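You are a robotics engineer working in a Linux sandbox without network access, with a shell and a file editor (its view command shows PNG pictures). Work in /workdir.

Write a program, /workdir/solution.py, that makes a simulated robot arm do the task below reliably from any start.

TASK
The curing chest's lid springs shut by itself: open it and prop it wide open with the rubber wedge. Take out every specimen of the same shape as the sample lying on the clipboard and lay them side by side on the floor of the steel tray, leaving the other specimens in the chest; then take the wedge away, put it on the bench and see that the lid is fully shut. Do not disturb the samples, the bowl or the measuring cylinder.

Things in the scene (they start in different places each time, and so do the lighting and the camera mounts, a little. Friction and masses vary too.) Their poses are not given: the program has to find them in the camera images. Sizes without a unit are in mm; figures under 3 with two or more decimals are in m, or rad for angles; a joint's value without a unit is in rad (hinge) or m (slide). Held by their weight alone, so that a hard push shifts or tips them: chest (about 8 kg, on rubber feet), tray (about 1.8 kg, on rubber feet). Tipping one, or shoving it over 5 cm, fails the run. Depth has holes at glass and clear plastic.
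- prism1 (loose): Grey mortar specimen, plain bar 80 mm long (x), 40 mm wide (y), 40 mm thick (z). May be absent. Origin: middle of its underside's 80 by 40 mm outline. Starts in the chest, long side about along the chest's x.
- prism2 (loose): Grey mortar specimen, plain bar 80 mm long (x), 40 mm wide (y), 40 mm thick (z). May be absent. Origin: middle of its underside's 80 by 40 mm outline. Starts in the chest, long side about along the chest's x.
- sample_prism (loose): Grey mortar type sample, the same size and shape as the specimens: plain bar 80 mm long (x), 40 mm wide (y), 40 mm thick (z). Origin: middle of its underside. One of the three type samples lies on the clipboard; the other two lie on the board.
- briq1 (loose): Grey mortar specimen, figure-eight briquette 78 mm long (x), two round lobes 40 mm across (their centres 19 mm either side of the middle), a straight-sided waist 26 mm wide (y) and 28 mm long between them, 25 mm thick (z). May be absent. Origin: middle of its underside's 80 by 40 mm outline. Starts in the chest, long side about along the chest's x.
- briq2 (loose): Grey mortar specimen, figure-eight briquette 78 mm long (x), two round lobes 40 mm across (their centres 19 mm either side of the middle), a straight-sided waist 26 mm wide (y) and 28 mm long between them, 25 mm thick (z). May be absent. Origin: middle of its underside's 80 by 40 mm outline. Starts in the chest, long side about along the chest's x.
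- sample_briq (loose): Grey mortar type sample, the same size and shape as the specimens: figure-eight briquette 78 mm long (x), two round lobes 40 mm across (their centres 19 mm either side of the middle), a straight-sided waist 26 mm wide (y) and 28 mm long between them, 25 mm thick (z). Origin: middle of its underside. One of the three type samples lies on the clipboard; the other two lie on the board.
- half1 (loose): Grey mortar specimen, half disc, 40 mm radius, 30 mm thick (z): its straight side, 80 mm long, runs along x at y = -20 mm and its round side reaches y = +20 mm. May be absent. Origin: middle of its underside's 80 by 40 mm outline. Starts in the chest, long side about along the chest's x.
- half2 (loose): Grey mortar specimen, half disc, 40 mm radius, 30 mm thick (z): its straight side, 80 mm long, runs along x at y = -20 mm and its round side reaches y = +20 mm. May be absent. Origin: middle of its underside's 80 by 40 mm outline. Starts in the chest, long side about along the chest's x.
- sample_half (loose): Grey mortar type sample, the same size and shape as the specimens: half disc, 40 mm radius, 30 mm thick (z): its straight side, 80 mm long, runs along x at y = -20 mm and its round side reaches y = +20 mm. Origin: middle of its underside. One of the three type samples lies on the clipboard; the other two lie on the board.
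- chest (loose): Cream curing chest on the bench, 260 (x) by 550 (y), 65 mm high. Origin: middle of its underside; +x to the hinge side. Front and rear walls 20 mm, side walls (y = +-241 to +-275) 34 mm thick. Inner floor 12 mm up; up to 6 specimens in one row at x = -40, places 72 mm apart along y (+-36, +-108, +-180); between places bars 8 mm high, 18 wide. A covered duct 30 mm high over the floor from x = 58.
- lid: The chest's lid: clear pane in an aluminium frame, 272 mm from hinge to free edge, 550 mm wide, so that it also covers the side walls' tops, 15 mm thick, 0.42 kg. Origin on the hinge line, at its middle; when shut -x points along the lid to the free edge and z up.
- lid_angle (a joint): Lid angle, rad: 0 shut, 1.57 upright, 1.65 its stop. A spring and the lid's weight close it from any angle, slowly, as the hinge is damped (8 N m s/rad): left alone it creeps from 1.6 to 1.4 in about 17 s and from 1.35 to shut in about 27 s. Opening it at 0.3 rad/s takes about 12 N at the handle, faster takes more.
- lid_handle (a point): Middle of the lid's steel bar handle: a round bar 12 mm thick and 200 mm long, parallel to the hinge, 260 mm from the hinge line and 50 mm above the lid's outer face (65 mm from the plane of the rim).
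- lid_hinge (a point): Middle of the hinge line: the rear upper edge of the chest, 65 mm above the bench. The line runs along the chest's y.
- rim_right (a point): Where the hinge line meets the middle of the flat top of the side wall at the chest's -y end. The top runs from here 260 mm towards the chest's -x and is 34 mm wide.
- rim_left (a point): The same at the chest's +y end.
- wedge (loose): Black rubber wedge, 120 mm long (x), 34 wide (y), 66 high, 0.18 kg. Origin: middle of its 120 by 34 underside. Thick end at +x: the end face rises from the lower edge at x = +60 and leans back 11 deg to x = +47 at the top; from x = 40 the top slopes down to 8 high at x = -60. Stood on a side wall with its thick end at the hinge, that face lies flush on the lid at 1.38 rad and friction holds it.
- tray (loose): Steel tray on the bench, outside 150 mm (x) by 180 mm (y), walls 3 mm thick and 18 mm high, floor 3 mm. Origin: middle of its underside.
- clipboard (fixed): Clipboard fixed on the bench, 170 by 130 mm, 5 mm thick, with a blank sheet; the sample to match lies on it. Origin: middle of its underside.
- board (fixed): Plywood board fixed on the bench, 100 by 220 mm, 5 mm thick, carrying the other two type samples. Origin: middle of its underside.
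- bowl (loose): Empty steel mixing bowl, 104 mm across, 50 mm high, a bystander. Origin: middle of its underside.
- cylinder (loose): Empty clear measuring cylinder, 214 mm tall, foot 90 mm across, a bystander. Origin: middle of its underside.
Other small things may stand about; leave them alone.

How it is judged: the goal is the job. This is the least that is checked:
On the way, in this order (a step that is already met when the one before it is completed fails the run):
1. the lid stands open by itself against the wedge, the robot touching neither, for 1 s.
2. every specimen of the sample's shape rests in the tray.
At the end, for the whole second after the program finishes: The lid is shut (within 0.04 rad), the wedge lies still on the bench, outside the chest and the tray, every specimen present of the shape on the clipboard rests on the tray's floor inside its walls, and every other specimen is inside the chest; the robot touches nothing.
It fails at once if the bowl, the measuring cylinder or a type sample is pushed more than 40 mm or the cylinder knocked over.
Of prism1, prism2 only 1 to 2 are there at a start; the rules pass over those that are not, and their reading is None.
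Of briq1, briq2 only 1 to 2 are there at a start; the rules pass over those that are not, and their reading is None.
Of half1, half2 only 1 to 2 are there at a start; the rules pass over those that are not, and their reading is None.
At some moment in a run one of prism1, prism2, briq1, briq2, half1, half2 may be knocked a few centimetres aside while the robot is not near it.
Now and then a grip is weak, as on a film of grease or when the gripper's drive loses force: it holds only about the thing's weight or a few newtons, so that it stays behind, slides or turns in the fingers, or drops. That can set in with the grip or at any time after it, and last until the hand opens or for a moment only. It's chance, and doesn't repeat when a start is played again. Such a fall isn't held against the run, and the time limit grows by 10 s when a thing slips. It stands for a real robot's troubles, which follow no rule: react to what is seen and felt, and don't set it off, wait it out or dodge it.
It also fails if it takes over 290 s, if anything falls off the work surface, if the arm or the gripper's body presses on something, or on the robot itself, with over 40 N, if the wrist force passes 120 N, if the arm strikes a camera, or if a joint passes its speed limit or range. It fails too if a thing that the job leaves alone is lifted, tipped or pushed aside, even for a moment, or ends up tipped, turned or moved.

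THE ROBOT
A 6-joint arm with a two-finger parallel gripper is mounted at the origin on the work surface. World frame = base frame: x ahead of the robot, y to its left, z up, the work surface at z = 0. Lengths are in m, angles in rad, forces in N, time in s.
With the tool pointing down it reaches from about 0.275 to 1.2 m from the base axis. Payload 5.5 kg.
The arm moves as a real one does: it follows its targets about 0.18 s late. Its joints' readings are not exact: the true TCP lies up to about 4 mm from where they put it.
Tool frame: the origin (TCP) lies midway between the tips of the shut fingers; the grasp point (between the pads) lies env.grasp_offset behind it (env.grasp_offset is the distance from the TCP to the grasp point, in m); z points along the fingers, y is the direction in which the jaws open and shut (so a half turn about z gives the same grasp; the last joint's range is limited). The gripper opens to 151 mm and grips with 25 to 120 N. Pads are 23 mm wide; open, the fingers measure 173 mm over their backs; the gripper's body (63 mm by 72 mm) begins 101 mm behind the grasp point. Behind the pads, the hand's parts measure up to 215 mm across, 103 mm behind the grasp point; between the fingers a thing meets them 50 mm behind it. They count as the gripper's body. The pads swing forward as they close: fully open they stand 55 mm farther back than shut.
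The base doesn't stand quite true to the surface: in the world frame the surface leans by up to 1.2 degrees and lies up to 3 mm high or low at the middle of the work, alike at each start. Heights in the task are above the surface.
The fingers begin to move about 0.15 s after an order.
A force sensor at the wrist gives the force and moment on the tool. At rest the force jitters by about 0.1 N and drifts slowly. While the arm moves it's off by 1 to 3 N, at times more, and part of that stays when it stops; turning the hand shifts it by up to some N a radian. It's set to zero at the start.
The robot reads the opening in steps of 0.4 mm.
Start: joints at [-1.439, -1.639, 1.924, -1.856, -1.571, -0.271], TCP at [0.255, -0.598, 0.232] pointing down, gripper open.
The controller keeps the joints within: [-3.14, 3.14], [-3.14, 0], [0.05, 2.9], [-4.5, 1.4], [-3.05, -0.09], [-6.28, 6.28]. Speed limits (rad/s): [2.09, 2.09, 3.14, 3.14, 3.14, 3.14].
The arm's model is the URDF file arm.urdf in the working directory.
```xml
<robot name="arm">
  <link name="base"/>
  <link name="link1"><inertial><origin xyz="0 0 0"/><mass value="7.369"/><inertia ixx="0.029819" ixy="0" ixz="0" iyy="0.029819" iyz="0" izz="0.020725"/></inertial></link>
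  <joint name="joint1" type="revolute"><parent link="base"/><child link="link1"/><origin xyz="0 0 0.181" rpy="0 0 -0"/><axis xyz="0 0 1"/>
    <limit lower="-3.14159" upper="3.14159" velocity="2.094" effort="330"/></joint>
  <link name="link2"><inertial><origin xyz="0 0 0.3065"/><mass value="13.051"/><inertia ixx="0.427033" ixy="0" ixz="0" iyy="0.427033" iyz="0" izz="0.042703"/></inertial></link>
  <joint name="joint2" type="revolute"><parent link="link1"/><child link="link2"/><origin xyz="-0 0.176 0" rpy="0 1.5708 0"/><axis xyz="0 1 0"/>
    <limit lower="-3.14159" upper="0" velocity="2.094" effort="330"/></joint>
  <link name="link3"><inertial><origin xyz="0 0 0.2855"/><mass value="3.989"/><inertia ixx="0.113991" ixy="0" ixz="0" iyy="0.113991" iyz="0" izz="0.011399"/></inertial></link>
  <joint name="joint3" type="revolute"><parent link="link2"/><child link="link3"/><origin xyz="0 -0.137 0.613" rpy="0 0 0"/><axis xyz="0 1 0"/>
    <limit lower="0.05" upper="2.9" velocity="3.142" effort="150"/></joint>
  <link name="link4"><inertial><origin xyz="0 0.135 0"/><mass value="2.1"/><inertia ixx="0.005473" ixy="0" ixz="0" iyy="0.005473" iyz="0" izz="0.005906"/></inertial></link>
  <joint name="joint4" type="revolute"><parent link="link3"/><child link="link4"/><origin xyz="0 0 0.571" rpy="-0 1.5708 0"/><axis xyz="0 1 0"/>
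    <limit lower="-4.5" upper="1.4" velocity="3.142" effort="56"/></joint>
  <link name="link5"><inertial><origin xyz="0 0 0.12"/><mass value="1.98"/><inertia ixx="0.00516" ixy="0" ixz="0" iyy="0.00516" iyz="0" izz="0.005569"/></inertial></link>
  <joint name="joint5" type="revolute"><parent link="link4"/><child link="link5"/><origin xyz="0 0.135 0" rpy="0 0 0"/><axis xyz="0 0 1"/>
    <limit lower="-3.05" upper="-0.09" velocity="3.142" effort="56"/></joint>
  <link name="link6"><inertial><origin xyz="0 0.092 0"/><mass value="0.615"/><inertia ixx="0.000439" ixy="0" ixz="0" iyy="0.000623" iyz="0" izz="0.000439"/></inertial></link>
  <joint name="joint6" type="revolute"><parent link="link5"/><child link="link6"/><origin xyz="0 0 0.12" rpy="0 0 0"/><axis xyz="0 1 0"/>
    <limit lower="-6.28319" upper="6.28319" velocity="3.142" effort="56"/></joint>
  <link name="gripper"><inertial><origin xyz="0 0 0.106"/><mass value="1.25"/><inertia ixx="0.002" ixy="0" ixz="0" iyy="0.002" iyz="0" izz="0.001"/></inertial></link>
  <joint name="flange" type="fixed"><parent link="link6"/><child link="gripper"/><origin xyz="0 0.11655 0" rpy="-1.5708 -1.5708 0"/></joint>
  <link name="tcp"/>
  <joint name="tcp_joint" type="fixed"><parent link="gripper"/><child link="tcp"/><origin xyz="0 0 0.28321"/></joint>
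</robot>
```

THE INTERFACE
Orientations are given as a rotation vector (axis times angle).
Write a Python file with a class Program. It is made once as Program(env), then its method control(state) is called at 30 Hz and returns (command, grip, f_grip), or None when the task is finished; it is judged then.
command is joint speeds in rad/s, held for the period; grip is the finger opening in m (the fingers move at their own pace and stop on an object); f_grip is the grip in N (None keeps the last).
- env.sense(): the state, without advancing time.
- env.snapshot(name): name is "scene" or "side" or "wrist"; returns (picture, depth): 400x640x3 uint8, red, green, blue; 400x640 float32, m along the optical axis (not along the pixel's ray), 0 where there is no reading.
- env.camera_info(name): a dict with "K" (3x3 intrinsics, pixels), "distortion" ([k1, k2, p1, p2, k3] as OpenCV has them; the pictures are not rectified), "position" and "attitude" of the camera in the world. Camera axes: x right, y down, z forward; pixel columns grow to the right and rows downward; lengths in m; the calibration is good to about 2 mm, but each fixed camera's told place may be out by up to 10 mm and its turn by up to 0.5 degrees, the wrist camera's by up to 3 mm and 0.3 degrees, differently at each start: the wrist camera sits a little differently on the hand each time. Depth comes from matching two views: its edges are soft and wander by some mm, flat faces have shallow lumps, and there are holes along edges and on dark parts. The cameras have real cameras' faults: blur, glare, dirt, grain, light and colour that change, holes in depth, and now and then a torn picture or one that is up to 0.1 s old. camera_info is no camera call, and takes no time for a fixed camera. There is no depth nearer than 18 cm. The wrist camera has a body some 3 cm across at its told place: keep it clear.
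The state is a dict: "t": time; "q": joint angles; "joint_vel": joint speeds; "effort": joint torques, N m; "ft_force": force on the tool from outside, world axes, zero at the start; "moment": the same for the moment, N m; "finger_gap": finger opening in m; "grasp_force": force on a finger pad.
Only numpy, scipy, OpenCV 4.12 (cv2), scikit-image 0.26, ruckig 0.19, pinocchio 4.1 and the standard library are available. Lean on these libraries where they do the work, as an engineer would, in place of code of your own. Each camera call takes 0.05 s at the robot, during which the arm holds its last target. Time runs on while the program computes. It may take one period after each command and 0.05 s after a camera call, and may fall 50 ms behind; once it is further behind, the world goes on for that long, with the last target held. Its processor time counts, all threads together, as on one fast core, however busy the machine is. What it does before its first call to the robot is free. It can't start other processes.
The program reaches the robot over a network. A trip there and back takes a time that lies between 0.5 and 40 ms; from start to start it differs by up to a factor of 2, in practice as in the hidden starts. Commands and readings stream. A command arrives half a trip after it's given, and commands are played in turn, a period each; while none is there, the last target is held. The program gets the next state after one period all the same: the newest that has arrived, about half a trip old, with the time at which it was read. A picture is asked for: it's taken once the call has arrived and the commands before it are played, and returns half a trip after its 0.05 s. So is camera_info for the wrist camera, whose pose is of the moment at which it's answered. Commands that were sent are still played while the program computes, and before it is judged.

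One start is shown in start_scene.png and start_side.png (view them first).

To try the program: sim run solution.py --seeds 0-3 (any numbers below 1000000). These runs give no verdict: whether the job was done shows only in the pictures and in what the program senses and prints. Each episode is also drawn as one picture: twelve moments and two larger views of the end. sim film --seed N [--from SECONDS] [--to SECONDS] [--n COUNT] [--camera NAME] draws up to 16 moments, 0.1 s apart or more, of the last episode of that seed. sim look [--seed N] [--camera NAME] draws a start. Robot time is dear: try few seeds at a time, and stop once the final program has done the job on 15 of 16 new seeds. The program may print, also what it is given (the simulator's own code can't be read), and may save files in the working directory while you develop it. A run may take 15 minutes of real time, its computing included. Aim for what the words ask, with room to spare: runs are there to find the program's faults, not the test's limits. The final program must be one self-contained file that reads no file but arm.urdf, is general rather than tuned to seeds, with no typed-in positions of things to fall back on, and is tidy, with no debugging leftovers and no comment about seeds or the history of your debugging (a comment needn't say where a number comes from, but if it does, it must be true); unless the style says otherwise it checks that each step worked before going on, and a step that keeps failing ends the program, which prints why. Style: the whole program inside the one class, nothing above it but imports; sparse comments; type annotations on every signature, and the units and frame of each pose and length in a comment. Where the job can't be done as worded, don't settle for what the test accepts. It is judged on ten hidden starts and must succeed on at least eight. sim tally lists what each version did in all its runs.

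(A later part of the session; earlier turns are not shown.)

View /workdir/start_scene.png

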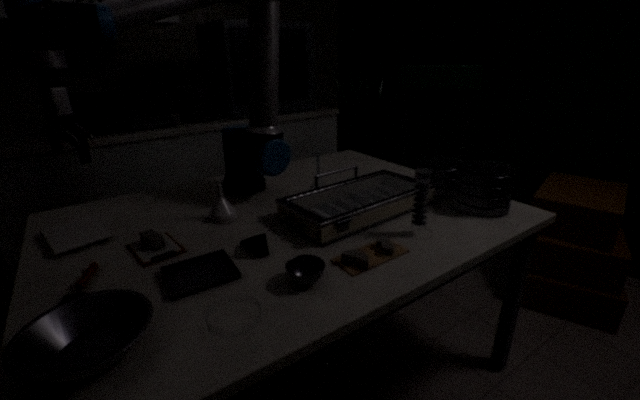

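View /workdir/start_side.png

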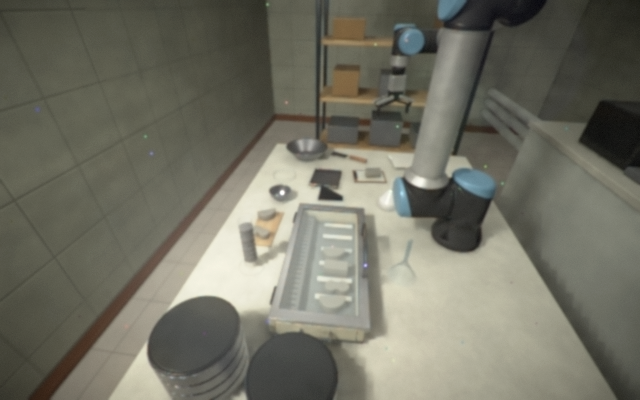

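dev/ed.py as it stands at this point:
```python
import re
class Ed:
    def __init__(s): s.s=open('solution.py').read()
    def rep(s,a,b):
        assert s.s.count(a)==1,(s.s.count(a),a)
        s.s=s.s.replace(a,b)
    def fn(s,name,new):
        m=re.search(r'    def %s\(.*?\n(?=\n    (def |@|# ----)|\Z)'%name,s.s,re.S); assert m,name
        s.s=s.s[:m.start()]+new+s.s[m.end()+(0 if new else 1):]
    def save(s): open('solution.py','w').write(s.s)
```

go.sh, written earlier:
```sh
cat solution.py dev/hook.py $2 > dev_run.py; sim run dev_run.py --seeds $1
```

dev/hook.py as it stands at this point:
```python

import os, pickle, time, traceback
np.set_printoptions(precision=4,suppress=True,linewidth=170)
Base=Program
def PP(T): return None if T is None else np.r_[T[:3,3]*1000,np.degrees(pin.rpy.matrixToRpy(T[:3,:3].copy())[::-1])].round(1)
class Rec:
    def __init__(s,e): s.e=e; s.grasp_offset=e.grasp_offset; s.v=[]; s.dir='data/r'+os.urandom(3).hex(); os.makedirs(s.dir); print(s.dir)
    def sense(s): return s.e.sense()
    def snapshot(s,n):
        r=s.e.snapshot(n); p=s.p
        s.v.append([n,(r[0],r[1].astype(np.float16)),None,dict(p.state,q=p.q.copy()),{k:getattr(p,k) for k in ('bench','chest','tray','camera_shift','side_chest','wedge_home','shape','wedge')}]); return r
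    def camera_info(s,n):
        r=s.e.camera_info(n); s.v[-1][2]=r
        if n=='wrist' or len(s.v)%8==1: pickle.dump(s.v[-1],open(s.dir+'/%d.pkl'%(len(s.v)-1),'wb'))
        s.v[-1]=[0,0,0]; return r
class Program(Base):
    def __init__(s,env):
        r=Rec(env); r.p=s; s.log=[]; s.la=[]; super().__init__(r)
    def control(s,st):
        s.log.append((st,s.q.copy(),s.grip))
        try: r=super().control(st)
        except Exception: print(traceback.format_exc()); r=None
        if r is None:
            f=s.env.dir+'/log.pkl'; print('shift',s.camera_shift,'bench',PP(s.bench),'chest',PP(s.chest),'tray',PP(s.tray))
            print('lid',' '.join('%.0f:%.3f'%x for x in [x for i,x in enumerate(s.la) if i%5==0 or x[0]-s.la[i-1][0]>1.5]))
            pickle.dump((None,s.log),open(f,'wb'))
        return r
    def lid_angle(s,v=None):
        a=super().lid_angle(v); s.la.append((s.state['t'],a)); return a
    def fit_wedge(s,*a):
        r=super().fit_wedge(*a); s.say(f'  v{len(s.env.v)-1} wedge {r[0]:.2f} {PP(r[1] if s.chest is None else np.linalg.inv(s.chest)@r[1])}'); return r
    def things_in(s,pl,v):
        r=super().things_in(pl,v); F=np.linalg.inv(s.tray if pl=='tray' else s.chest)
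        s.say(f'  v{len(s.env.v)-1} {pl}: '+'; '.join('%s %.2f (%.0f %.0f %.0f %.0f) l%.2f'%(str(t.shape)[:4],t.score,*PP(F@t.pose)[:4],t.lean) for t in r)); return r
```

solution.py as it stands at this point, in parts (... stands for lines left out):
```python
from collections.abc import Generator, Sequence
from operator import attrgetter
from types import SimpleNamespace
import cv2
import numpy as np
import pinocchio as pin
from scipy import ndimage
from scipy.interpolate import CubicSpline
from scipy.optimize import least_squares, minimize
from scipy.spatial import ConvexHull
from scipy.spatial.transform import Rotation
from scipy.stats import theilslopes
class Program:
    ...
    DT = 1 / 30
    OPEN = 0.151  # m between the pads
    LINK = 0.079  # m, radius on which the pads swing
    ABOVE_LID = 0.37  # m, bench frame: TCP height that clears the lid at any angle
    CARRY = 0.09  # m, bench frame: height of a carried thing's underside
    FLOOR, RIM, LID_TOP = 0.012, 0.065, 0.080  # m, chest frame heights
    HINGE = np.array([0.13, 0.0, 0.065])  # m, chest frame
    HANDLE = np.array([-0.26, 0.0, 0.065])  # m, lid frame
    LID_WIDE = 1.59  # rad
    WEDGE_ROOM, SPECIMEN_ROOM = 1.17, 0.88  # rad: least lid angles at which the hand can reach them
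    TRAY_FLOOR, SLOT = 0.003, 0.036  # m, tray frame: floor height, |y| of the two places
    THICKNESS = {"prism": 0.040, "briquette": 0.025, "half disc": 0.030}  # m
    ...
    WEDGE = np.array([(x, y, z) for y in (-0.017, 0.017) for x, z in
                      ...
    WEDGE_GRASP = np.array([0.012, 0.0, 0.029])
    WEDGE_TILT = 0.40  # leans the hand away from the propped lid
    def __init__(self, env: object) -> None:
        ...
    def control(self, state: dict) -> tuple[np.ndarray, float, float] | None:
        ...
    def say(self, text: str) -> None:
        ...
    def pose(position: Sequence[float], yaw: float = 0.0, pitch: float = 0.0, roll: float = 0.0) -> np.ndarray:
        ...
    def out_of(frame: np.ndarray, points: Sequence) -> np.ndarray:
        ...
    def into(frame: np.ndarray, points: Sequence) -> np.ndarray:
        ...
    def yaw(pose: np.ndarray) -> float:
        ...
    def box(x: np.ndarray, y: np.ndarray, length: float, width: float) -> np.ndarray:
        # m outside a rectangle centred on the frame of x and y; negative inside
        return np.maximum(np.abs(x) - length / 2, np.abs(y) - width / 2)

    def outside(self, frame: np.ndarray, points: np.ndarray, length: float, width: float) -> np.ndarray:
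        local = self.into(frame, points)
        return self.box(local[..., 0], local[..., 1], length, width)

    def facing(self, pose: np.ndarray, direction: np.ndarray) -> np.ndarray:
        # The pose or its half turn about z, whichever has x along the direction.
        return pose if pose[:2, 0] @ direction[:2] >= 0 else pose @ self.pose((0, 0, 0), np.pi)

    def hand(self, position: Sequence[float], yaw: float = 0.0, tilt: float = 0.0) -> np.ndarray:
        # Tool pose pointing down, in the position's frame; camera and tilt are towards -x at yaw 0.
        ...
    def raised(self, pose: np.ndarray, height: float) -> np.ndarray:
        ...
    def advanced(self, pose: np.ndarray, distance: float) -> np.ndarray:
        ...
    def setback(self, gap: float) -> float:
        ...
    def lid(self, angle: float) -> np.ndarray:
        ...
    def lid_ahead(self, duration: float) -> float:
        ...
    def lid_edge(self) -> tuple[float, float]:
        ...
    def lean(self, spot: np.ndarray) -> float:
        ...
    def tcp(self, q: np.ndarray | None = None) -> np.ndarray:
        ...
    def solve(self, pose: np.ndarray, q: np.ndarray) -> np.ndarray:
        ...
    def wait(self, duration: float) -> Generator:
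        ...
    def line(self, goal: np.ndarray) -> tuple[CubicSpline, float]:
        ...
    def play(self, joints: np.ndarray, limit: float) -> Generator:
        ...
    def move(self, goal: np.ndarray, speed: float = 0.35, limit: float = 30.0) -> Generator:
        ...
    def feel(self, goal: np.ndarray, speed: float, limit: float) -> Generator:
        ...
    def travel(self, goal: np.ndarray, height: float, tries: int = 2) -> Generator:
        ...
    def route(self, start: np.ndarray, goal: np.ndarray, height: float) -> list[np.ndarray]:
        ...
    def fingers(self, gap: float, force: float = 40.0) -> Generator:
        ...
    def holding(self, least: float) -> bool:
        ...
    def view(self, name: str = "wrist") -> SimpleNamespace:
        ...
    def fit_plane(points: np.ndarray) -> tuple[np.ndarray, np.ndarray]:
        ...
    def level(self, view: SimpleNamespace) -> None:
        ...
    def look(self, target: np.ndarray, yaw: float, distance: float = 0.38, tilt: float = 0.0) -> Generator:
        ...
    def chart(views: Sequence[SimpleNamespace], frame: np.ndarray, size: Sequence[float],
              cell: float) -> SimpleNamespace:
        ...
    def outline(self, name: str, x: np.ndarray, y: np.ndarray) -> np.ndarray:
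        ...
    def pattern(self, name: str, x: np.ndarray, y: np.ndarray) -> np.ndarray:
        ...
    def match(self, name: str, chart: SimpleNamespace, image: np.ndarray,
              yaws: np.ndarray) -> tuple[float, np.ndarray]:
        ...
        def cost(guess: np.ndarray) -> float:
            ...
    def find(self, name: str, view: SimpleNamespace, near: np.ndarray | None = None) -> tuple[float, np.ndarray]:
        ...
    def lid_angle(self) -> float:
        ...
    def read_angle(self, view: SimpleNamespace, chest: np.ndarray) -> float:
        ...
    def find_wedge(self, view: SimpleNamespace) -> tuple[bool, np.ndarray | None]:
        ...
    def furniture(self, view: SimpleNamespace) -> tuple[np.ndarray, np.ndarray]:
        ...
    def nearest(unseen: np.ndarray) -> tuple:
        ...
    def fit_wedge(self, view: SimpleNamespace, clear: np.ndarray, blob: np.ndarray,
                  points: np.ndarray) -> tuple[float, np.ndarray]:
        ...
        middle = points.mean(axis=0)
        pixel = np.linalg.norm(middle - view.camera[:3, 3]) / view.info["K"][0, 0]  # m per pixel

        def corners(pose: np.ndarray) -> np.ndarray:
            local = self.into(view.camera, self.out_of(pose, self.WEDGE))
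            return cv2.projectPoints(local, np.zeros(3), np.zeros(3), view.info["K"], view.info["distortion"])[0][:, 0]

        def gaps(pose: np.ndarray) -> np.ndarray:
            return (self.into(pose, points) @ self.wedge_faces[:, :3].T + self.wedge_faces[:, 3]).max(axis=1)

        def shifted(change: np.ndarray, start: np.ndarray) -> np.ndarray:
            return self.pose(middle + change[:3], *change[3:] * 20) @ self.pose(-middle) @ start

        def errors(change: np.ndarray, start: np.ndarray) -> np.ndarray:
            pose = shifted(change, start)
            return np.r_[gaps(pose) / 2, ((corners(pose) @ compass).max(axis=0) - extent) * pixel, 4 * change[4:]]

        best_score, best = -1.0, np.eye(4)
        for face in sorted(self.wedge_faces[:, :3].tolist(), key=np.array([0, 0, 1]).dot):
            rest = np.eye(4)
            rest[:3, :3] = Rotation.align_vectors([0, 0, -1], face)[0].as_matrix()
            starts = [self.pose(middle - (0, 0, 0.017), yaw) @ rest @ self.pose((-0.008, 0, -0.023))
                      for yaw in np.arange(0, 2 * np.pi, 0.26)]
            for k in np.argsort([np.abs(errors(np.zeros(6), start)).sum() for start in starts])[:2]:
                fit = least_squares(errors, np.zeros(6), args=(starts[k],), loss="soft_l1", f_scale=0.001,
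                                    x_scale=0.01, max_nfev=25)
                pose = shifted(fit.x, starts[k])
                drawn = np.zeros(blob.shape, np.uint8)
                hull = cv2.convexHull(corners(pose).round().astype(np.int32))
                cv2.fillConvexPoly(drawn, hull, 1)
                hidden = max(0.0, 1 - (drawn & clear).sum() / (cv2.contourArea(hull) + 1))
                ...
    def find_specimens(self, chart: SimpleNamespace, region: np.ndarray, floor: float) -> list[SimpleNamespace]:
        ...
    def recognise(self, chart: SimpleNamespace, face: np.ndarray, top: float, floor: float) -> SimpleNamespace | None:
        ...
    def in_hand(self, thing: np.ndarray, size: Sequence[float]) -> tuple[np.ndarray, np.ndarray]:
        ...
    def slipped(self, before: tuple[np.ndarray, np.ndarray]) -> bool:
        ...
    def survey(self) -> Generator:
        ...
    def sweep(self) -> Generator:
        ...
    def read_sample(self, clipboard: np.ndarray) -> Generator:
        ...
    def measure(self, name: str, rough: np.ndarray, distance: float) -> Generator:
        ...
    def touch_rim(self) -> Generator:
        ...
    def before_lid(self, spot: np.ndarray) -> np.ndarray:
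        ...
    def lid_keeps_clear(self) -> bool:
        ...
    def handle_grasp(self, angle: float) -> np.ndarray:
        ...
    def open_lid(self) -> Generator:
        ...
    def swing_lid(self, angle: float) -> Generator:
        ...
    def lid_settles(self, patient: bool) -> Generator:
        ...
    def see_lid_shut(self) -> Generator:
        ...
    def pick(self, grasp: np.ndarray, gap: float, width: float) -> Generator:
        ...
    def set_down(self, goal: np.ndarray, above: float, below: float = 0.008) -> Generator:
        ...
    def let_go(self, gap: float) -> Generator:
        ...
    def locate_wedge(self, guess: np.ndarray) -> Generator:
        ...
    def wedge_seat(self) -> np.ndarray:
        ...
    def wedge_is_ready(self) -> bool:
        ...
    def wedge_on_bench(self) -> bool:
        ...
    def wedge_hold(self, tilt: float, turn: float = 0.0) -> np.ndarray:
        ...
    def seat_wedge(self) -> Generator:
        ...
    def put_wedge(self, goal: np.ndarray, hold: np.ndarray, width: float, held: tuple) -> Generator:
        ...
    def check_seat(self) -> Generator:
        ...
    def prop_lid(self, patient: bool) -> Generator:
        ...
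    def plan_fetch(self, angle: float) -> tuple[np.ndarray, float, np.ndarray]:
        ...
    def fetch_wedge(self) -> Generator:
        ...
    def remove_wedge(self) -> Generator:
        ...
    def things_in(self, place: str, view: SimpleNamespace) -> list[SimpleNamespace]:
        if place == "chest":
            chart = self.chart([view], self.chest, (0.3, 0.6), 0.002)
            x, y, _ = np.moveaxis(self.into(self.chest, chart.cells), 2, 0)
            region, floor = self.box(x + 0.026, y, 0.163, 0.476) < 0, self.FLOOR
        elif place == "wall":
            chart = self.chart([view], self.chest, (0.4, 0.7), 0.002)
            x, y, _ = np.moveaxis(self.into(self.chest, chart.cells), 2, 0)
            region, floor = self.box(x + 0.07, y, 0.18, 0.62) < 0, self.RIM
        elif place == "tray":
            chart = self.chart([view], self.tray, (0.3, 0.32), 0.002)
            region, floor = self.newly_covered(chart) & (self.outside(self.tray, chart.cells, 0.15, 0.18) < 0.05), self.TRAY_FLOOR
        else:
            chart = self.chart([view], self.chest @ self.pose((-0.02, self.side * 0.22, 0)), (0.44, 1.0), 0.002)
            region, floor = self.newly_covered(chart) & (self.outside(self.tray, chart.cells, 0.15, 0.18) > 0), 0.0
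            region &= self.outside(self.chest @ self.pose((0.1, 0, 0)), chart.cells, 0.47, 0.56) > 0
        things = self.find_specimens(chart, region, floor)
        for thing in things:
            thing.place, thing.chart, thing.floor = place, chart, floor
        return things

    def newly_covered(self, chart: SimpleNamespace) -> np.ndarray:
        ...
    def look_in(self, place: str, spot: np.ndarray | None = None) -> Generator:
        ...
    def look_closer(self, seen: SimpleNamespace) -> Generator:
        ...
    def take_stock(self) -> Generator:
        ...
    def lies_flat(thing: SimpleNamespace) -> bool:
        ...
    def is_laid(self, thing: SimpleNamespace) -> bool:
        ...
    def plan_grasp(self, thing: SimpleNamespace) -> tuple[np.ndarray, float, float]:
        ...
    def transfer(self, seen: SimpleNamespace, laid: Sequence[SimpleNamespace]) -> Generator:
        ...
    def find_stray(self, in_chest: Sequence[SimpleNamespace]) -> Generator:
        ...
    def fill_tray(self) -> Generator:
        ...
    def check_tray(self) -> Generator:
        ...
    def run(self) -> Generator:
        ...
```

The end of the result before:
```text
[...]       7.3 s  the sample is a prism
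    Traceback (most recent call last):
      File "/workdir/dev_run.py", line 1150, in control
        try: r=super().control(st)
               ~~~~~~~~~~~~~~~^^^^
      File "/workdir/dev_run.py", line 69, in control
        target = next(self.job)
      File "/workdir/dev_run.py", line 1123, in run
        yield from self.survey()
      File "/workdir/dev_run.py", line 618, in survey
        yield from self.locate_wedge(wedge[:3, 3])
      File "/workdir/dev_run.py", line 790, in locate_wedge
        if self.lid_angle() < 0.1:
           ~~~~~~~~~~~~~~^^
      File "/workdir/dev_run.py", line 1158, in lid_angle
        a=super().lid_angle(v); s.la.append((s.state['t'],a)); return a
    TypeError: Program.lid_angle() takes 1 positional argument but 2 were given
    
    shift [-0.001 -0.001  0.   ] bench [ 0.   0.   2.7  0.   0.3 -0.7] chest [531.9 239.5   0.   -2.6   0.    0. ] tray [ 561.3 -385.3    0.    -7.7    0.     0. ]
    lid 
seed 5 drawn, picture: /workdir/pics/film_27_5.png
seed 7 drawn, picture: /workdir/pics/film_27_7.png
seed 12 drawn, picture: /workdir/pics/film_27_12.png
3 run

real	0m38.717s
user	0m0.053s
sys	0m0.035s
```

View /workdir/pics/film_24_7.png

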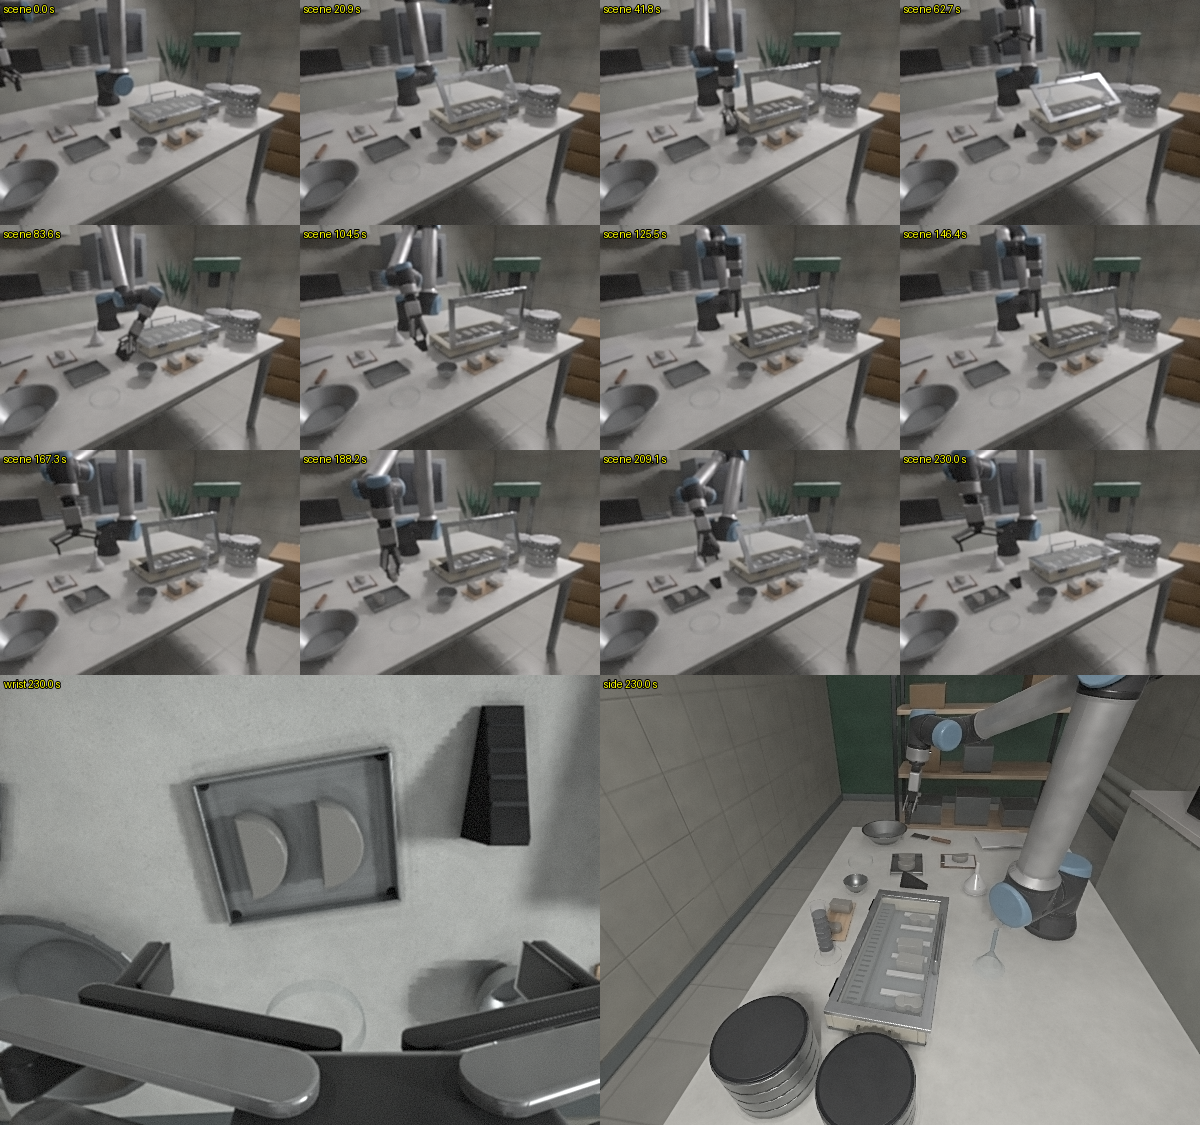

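```bash
cd /workdir; sed -i 's/def lid_angle(s,v=None)/def lid_angle(s)/; s/super().lid_angle(v)/super().lid_angle()/' dev/hook.py; cat > dev/e10.py <<'E'
from ed import *
e=Ed()
e.rep("""        def gaps(pose: np.ndarray) -> np.ndarray:
            return (self.into(pose, points) @ self.wedge_faces[:, :3].T + self.wedge_faces[:, 3]).max(axis=1)

""","")
e.s=e.s.replace("gaps(pose)","self.off_wedge(pose, points)")
e.rep("""    def facing(""","""    def off_wedge(self, wedge: np.ndarray, points: np.ndarray) -> np.ndarray:
        # m outside the wedge at this pose
        return (self.into(wedge, points) @ self.wedge_faces[:, :3].T + self.wedge_faces[:, 3]).max(axis=-1)

    def facing(""")
e.rep("""        things = self.find_specimens(chart, region, floor)
""","""        on_wedge = self.off_wedge(self.wedge, np.dstack([chart.cells[..., :2], chart.z])) < 0.005
        things = self.find_specimens(chart, region & ~ndimage.binary_closing(on_wedge, iterations=4), floor)
""")
e.save()
E
python3 dev/e10.py; time sh dev/go.sh 12,7,5 "dev/fault.py dev/pl1.py"
```

```text
seed 12: ran (151.26 s, 2.55 s of it while the program computed)
  peaks (forces smoothed over 0.04 s; joint_speed as a share of its limit): {'wrist_N': 30.68, 'joint_speed': 0.61}
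  printed:
    data/r57aea3
      1.8 s    v1 wedge 0.88 [ 520.3 -179.4   -1.5    1.6    0.1    0.7]
      7.1 s  the sample is a briquette
     13.2 s    v10 wedge 0.96 [  40.4 -424.4   -0.2    5.2   -0.2   -0.1]
     47.3 s  the lid rests on the wedge at 1.36 rad, sinking 0.001 rad/s
     48.9 s    v28 chest: half 0.88 (-52 -105 12 2) l0.01; briq 0.87 (-52 111 12 5) l0.01; pris 0.89 (-44 179 13 2) l0.02; half 0.88 (-40 -177 12 2) l0.01; briq 0.86 (-37 35 12 2) l0.03; pris 0.89 (16 -29 12 2) l0.01
     50.3 s    v29 chest: briq 0.88 (-52 112 13 0) l0.03; half 0.86 (-52 -104 12 4) l0.02; pris 0.90 (-44 181 13 2) l0.01; half 0.87 (-38 -175 12 -5) l0.02; briq 0.88 (-38 36 12 0) l0.00; None 0.00 (3 -32 12 180) l1.00
     54.3 s  the specimen stayed behind or fell
     58.4 s    v31 tray: 
     61.5 s    v33 chest: half 0.89 (-52 -105 12 2) l0.01; briq 0.88 (-52 112 12 0) l0.02; pris 0.89 (-44 180 12 0) l0.04; half 0.88 (-40 -177 12 2) l0.00; briq 0.87 (-36 35 12 2) l0.01; pris 0.90 (16 -28 12 0) l0.01
     62.9 s    v34 chest: half 0.86 (-51 -104 12 0) l0.03; briq 0.89 (-52 112 13 -0) l0.01; pris 0.89 (-44 181 13 4) l0.02; half 0.87 (-37 -175 12 -7) l0.02; briq 0.89 (-38 36 13 0) l0.01; None 0.00 (4 -26 12 -177) l1.00
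     67.5 s  FAULT ('spec', 'z>.09 and y<.085')
     70.7 s  the specimen stayed behind or fell
     73.0 s    v37 tray: 
     76.0 s    v39 chest: half 0.89 (-51 -105 12 2) l0.00; pris 0.89 (-44 179 12 3) l0.00; half 0.88 (-40 -177 12 2) l0.01; briq 0.87 (-37 36 12 4) l0.01; pris 0.88 (12 -36 12 9) l0.00; None 0.00 (-54 -18 12 45) l1.00
     77.2 s    v40 chest: half 0.89 (-52 -105 12 2) l0.01; pris 0.87 (-45 180 12 3) l0.01; half 0.88 (-40 -176 13 0) l0.02; briq 0.84 (-37 36 13 6) l0.01; pris 0.87 (13 -35 12 8) l0.02; None 0.00 (-54 -17 12 44) l1.00
     77.9 s    v41 chest: half 0.88 (-52 -105 12 2) l0.01; pris 0.88 (-45 180 13 3) l0.01; half 0.88 (-40 -176 13 0) l0.01; briq 0.87 (-37 36 13 6) l0.00; pris 0.88 (13 -35 12 8) l0.02; None 0.00 (-54 -19 12 47) l1.00
     92.5 s    v45 tray: briq 0.88 (2 -42 4 -0) l0.01
     95.7 s    v47 chest: half 0.89 (-52 -104 12 4) l0.01; pris 0.88 (-44 180 13 3) l0.02; half 0.88 (-40 -176 12 0) l0.02; briq 0.86 (-37 37 12 4) l0.03; pris 0.88 (13 -36 12 10) l0.01
     96.9 s    v48 chest: half 0.88 (-52 -105 12 2) l0.03; pris 0.89 (-44 180 13 2) l0.01; half 0.86 (-40 -176 12 0) l0.03; briq 0.87 (-37 38 13 4) l0.01; pris 0.88 (13 -35 12 9) l0.01
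    109.3 s    v52 tray: briq 0.88 (-2 36 4 0) l0.01; briq 0.88 (2 -42 4 0) l0.00
    112.5 s    v54 chest: half 0.89 (-52 -105 12 2) l0.01; pris 0.89 (-44 179 13 3) l0.02; half 0.88 (-40 -177 12 2) l0.00; pris 0.88 (12 -36 12 10) l0.01
    112.5 s  2 laid in the tray, 4 left in the chest
    118.1 s  FAULT ('rem', 'x<.06')
    128.9 s    v64 wedge 0.92 [  54.9 -423.    -0.4    1.7   -0.6   -0.1]
    128.9 s  the wedge is on the bench
    149.7 s    v84 tray: briq 0.88 (-0 36 4 0) l0.00; briq 0.89 (2 -42 4 0) l0.01
    149.7 s  done: specimens in the tray, wedge on the bench, lid shut
    shift [-0.0001  0.0006 -0.    ] bench [-0.  -0.   3.6  0.   0.2 -0.7] chest [513.  247.4   0.   -4.1   0.    0. ] tray [ 570.2 -391.     0.    -6.4    0.     0. ]
    lid 11:-0.019 13:-0.019 16:-0.021 24:1.587 41:1.398 46:1.356 58:1.352 73:1.351 93:1.351 109:1.350 113:1.352 114:1.350 126:1.140 129:1.031 133:0.836 138:0.539 143:0.215
seed 7: ran (179.02 s, 4.06 s of it while the program computed)
  peaks (forces smoothed over 0.04 s; joint_speed as a share of its limit): {'wrist_N': 30.78, 'joint_speed': 0.61}
  printed:
    data/re42a3c
      1.8 s    v1 wedge 0.87 [ 508.7 -185.8   -0.4   -4.4    0.3    3.1]
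      7.3 s  the sample is a half disc
     13.1 s    v10 wedge 0.94 [  12.7 -433.1   -0.1   -1.    -0.3    0. ]
     78.6 s  the lid rests on the wedge at 1.24 rad, sinking 0.000 rad/s
     80.3 s    v61 chest: briq 0.87 (-72 177 12 5) l0.02; pris 0.89 (-53 35 13 -4) l0.01; half 0.88 (-52 -107 12 2) l0.03; briq 0.88 (-48 -180 12 -0) l0.00; half 0.88 (-44 106 12 -3) l0.02; pris 0.89 (-40 -35 12 3) l0.00
     81.6 s    v62 chest: briq 0.82 (-72 175 12 9) l0.02; pris 0.90 (-53 35 13 -4) l0.01; half 0.89 (-53 -108 13 4) l0.01; briq 0.87 (-49 -181 13 -5) l0.01; half 0.88 (-46 106 12 -4) l0.00; pris 0.90 (-41 -36 13 4) l0.01
     86.0 s  FAULT ('spec', 'z>.09 and y<-.135')
     88.1 s  the specimen stayed behind or fell
     90.4 s    v65 tray: 
     93.4 s    v67 chest: briq 0.87 (-72 177 12 6) l0.02; pris 0.90 (-52 35 13 -5) l0.01; briq 0.76 (-48 -174 12 -3) l0.01; half 0.88 (-44 106 13 -4) l0.01; pris 0.89 (-40 -35 12 4) l0.01; None 0.00 (-36 -214 12 -177) l1.00
     95.0 s    v68 chest: pris 0.88 (-54 35 13 -5) l0.00; half 0.85 (-45 105 12 -5) l0.01; pris 0.89 (-41 -36 13 3) l0.01
     96.0 s    v69 chest: pris 0.88 (-54 34 13 -4) l0.01; pris 0.88 (-42 -36 13 3) l0.01; None 0.00 (-47 68 12 176) l1.00
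     96.6 s    v70 chest: pris 0.87 (-54 35 13 -4) l0.01; pris 0.88 (-42 -36 13 3) l0.01; None 0.00 (-49 67 12 176) l1.00
     96.6 s  the specimen is not as it was last seen
     99.0 s    v71 tray: 
    102.0 s    v73 chest: briq 0.86 (-72 177 12 6) l0.01; pris 0.89 (-52 35 13 -5) l0.01; briq 0.76 (-48 -174 12 -0) l0.02; half 0.88 (-43 106 13 -4) l0.03; pris 0.89 (-40 -34 13 4) l0.01; None 0.00 (-34 -214 12 -177) l1.00
    103.5 s    v74 chest: pris 0.87 (-54 35 13 -5) l0.01; half 0.85 (-46 105 12 -2) l0.01; pris 0.90 (-41 -36 12 4) l0.00
    104.5 s    v75 chest: pris 0.86 (-54 34 13 -4) l0.01; pris 0.88 (-42 -36 13 4) l0.02
    105.1 s    v76 chest: pris 0.87 (-54 34 13 -4) l0.02; pris 0.88 (-42 -36 13 0) l0.00; None 0.00 (-48 68 12 176) l1.00
    105.1 s  the specimen is not as it was last seen
    107.5 s    v77 tray: 
    110.5 s    v79 chest: briq 0.87 (-72 177 12 6) l0.01; pris 0.89 (-52 35 13 -5) l0.01; half 0.88 (-44 106 13 -3) l0.01; pris 0.89 (-40 -35 13 4) l0.01
    112.1 s    v80 wall: 
    114.1 s    v81 bench: 
    117.4 s    v82 chest: briq 0.87 (-72 178 13 4) l0.01; pris 0.89 (-52 36 13 -4) l0.01; briq 0.76 (-48 -174 12 0) l0.01; half 0.88 (-45 107 13 -2) l0.01; pris 0.89 (-39 -34 12 4) l0.01
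    124.1 s  FAULT ('spec', 'ty<.2')
    124.9 s  the specimen slipped in the fingers
    131.3 s    v87 tray: half 0.89 (-27 -12 4 152) l0.01
    132.2 s    v88 tray: half 0.89 (-27 -13 4 153) l0.01
    142.2 s    v92 tray: half 0.88 (0 -36 4 -178) l0.01
    145.2 s    v94 chest: briq 0.87 (-72 177 12 6) l0.02; pris 0.89 (-52 35 13 -5) l0.00; briq 0.76 (-48 -174 12 -3) l0.01; pris 0.90 (-40 -35 13 4) l0.01; None 0.00 (-35 -214 12 180) l1.00
    146.7 s    v95 chest: pris 0.87 (-54 35 13 -5) l0.00; pris 0.89 (-41 -36 13 4) l0.00
    147.7 s    v96 chest: pris 0.87 (-54 35 13 -5) l0.01; pris 0.88 (-42 -36 13 3) l0.01
    148.2 s    v97 chest: pris 0.87 (-54 34 13 -5) l0.02; pris 0.88 (-41 -35 13 3) l0.01
    148.2 s  the specimen is not as it was last seen
    150.6 s    v98 tray: half 0.89 (0 -36 4 -180) l0.02
    153.6 s    v100 chest: briq 0.87 (-73 177 13 5) l0.04; pris 0.89 (-52 35 13 -4) l0.01; pris 0.90 (-40 -35 13 5) l0.01
    155.1 s    v101 wall: 
    157.1 s    v102 bench: 
    159.6 s    v103 tray: half 0.90 (-0 -36 4 -180) l0.02
    162.6 s    v105 chest: briq 0.87 (-72 177 12 6) l0.00; pris 0.90 (-52 35 13 -4) l0.00; pris 0.89 (-40 -35 13 4) l0.00
    164.1 s    v106 wall: 
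    166.1 s    v107 bench: 
    168.5 s    v108 tray: half 0.89 (0 -35 4 -178) l0.02
    171.6 s    v110 chest: briq 0.87 (-72 177 13 4) l0.01; pris 0.89 (-52 35 13 -3) l0.00; pris 0.90 (-40 -35 13 4) l0.01
    173.1 s    v111 wall: 
    175.1 s    v112 bench: 
    177.5 s    v113 tray: half 0.90 (-0 -36 4 -180) l0.02
    177.5 s  giving up: not every matching specimen could be laid in the tray
    shift [ 0.0021  0.0007 -0.    ] bench [-0.  -0.   4.3  0.   0.3 -0.7] chest [525.5 244.7   0.   -3.2   0.    0. ] tray [ 567.3 -364.6    0.     6.1   -0.     0. ]
    lid 11:-0.018 13:-0.015 15:-0.016 24:1.587 41:1.395 46:1.343 51:1.321 56:1.301 60:1.280 65:1.267 70:1.251 75:1.240 79:1.235 90:1.232 99:1.233 108:1.229 142:1.227 151:1.225 160:1.222 169:1.225
seed 5: ran (254.77 s, 2.44 s of it while the program computed)
  peaks (forces smoothed over 0.04 s; joint_speed as a share of its limit): {'wrist_N': 42.59, 'joint_speed': 0.61}
  printed:
    data/r89a190
      1.8 s    v1 wedge 0.83 [ 445.  -177.6   -0.7   -4.2    0.     0.1]
      7.1 s  the sample is a prism
     13.0 s    v10 wedge 0.94 [ -67.  -419.5   -0.    -2.4   -0.1    0. ]
     30.1 s  FAULT ('seat', 'z>.03')
     31.2 s  the wedge slipped
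     32.3 s  the wedge is not at its seat
     34.9 s    v19 wedge 0.94 [ -52.9 -451.3   16.7   -7.8    0.3   89.8]
     36.4 s    v22 wedge 0.94 [ -53.9 -452.4   16.    -7.3   -0.2   89.9]
     48.9 s    v28 wedge 0.94 [ -66.  -389.4   16.5    0.3   -0.2   90.1]
     86.8 s    v59 wedge 0.96 [ -67.9 -390.8   -0.     0.2   -0.1   -0.1]
    157.4 s  the lid rests on the wedge at 1.21 rad, sinking 0.001 rad/s
    159.1 s    v115 chest: pris 0.89 (-41 182 13 4) l0.01; briq 0.88 (-40 36 13 0) l0.01; half 0.88 (-38 -106 13 0) l0.01; pris 0.89 (-35 106 13 -4) l0.00; half 0.89 (-30 -44 12 -0) l0.02
    160.6 s    v116 chest: pris 0.90 (-42 182 13 2) l0.01; briq 0.87 (-41 36 13 -3) l0.01; half 0.86 (-36 -105 13 -5) l0.02; pris 0.89 (-35 108 13 -4) l0.01; half 0.85 (-30 -43 12 -2) l0.01
    165.2 s  FAULT ('spec', 'z>.09 and y<.15')
    168.5 s  the specimen stayed behind or fell
    170.8 s    v119 tray: 
    173.8 s    v121 chest: pris 0.85 (-46 28 38 167) l0.01; half 0.88 (-38 -106 13 0) l0.03; pris 0.89 (-35 107 13 -4) l0.01; half 0.90 (-30 -44 12 0) l0.02
    174.8 s    v122 chest: pris 0.86 (-46 28 38 166) l0.01; half 0.88 (-38 -107 12 2) l0.01; pris 0.89 (-35 107 12 -4) l0.01; half 0.88 (-30 -42 13 -0) l0.01
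    179.5 s  FAULT ('spec', 'y<-.2')
    181.6 s  the specimen stayed behind or fell
    183.9 s    v125 tray: 
    186.8 s    v127 chest: briq 0.87 (-41 36 13 -0) l0.01; half 0.89 (-38 -106 13 -0) l0.02; pris 0.89 (-35 107 12 -5) l0.02; half 0.90 (-30 -44 12 0) l0.01
    188.3 s    v128 wall: 
    189.7 s    v129 bench: pris 0.84 (-50 -350 0 -9) l0.03
    191.8 s    v130 bench: pris 0.90 (-51 -349 1 -7) l0.02
    202.6 s    v134 tray: pris 0.89 (-2 -36 4 0) l0.01
    205.5 s    v136 chest: briq 0.87 (-42 36 13 -0) l0.02; half 0.88 (-38 -106 13 -0) l0.03; pris 0.88 (-35 107 13 -4) l0.01; half 0.89 (-30 -44 12 0) l0.02
    206.9 s    v137 chest: briq 0.88 (-42 36 13 0) l0.01; half 0.86 (-38 -106 12 0) l0.01; pris 0.90 (-35 107 13 -5) l0.01; half 0.87 (-30 -42 13 -0) l0.01
    219.4 s    v141 tray: pris 0.89 (-0 -36 4 0) l0.02; pris 0.90 (-0 36 4 -0) l0.00
    222.4 s    v143 chest: briq 0.88 (-42 36 13 -1) l0.01; half 0.89 (-38 -106 13 -0) l0.02; half 0.88 (-30 -44 13 0) l0.02
    222.4 s  2 laid in the tray, 3 left in the chest
    237.3 s    v152 wedge 0.94 [ -65.7 -419.9   -0.3   -0.7   -0.5   -0.2]
    237.3 s  the wedge is on the bench
    253.2 s    v167 tray: pris 0.88 (0 -36 4 0) l0.03; pris 0.90 (-2 36 4 0) l0.00
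    253.2 s  done: specimens in the tray, wedge on the bench, lid shut
    shift [-0.0011 -0.001   0.    ] bench [ 0.   0.   4.4  0.   0.3 -0.7] chest [531.2 240.5   0.   -2.4   0.    0. ] tray [ 561.4 -384.7    0.    -7.3    0.     0. ]
    lid 11:-0.015 13:-0.015 15:-0.016 24:1.579 32:1.515 35:1.480 36:1.458 46:1.286 49:1.205 51:1.140 56:0.958 61:0.693 66:0.381 70:0.039 83:-0.019 87:-0.016 89:-0.017 98:1.581 115:1.377 118:1.340 123:1.321 128:1.301 132:1.286 137:1.266 142:1.247 147:1.231 152:1.217 156:1.211 171:1.210 184:1.205 203:1.202 219:1.203 222:1.206 224:1.201 234:0.961 237:0.777 241:0.531 246:0.207
seed 5 drawn, picture: /workdir/pics/film_30_5.png
seed 7 drawn, picture: /workdir/pics/film_30_7.png
seed 12 drawn, picture: /workdir/pics/film_30_12.png
3 run

real	11m31.734s
user	0m0.070s
sys	0m0.020s
```

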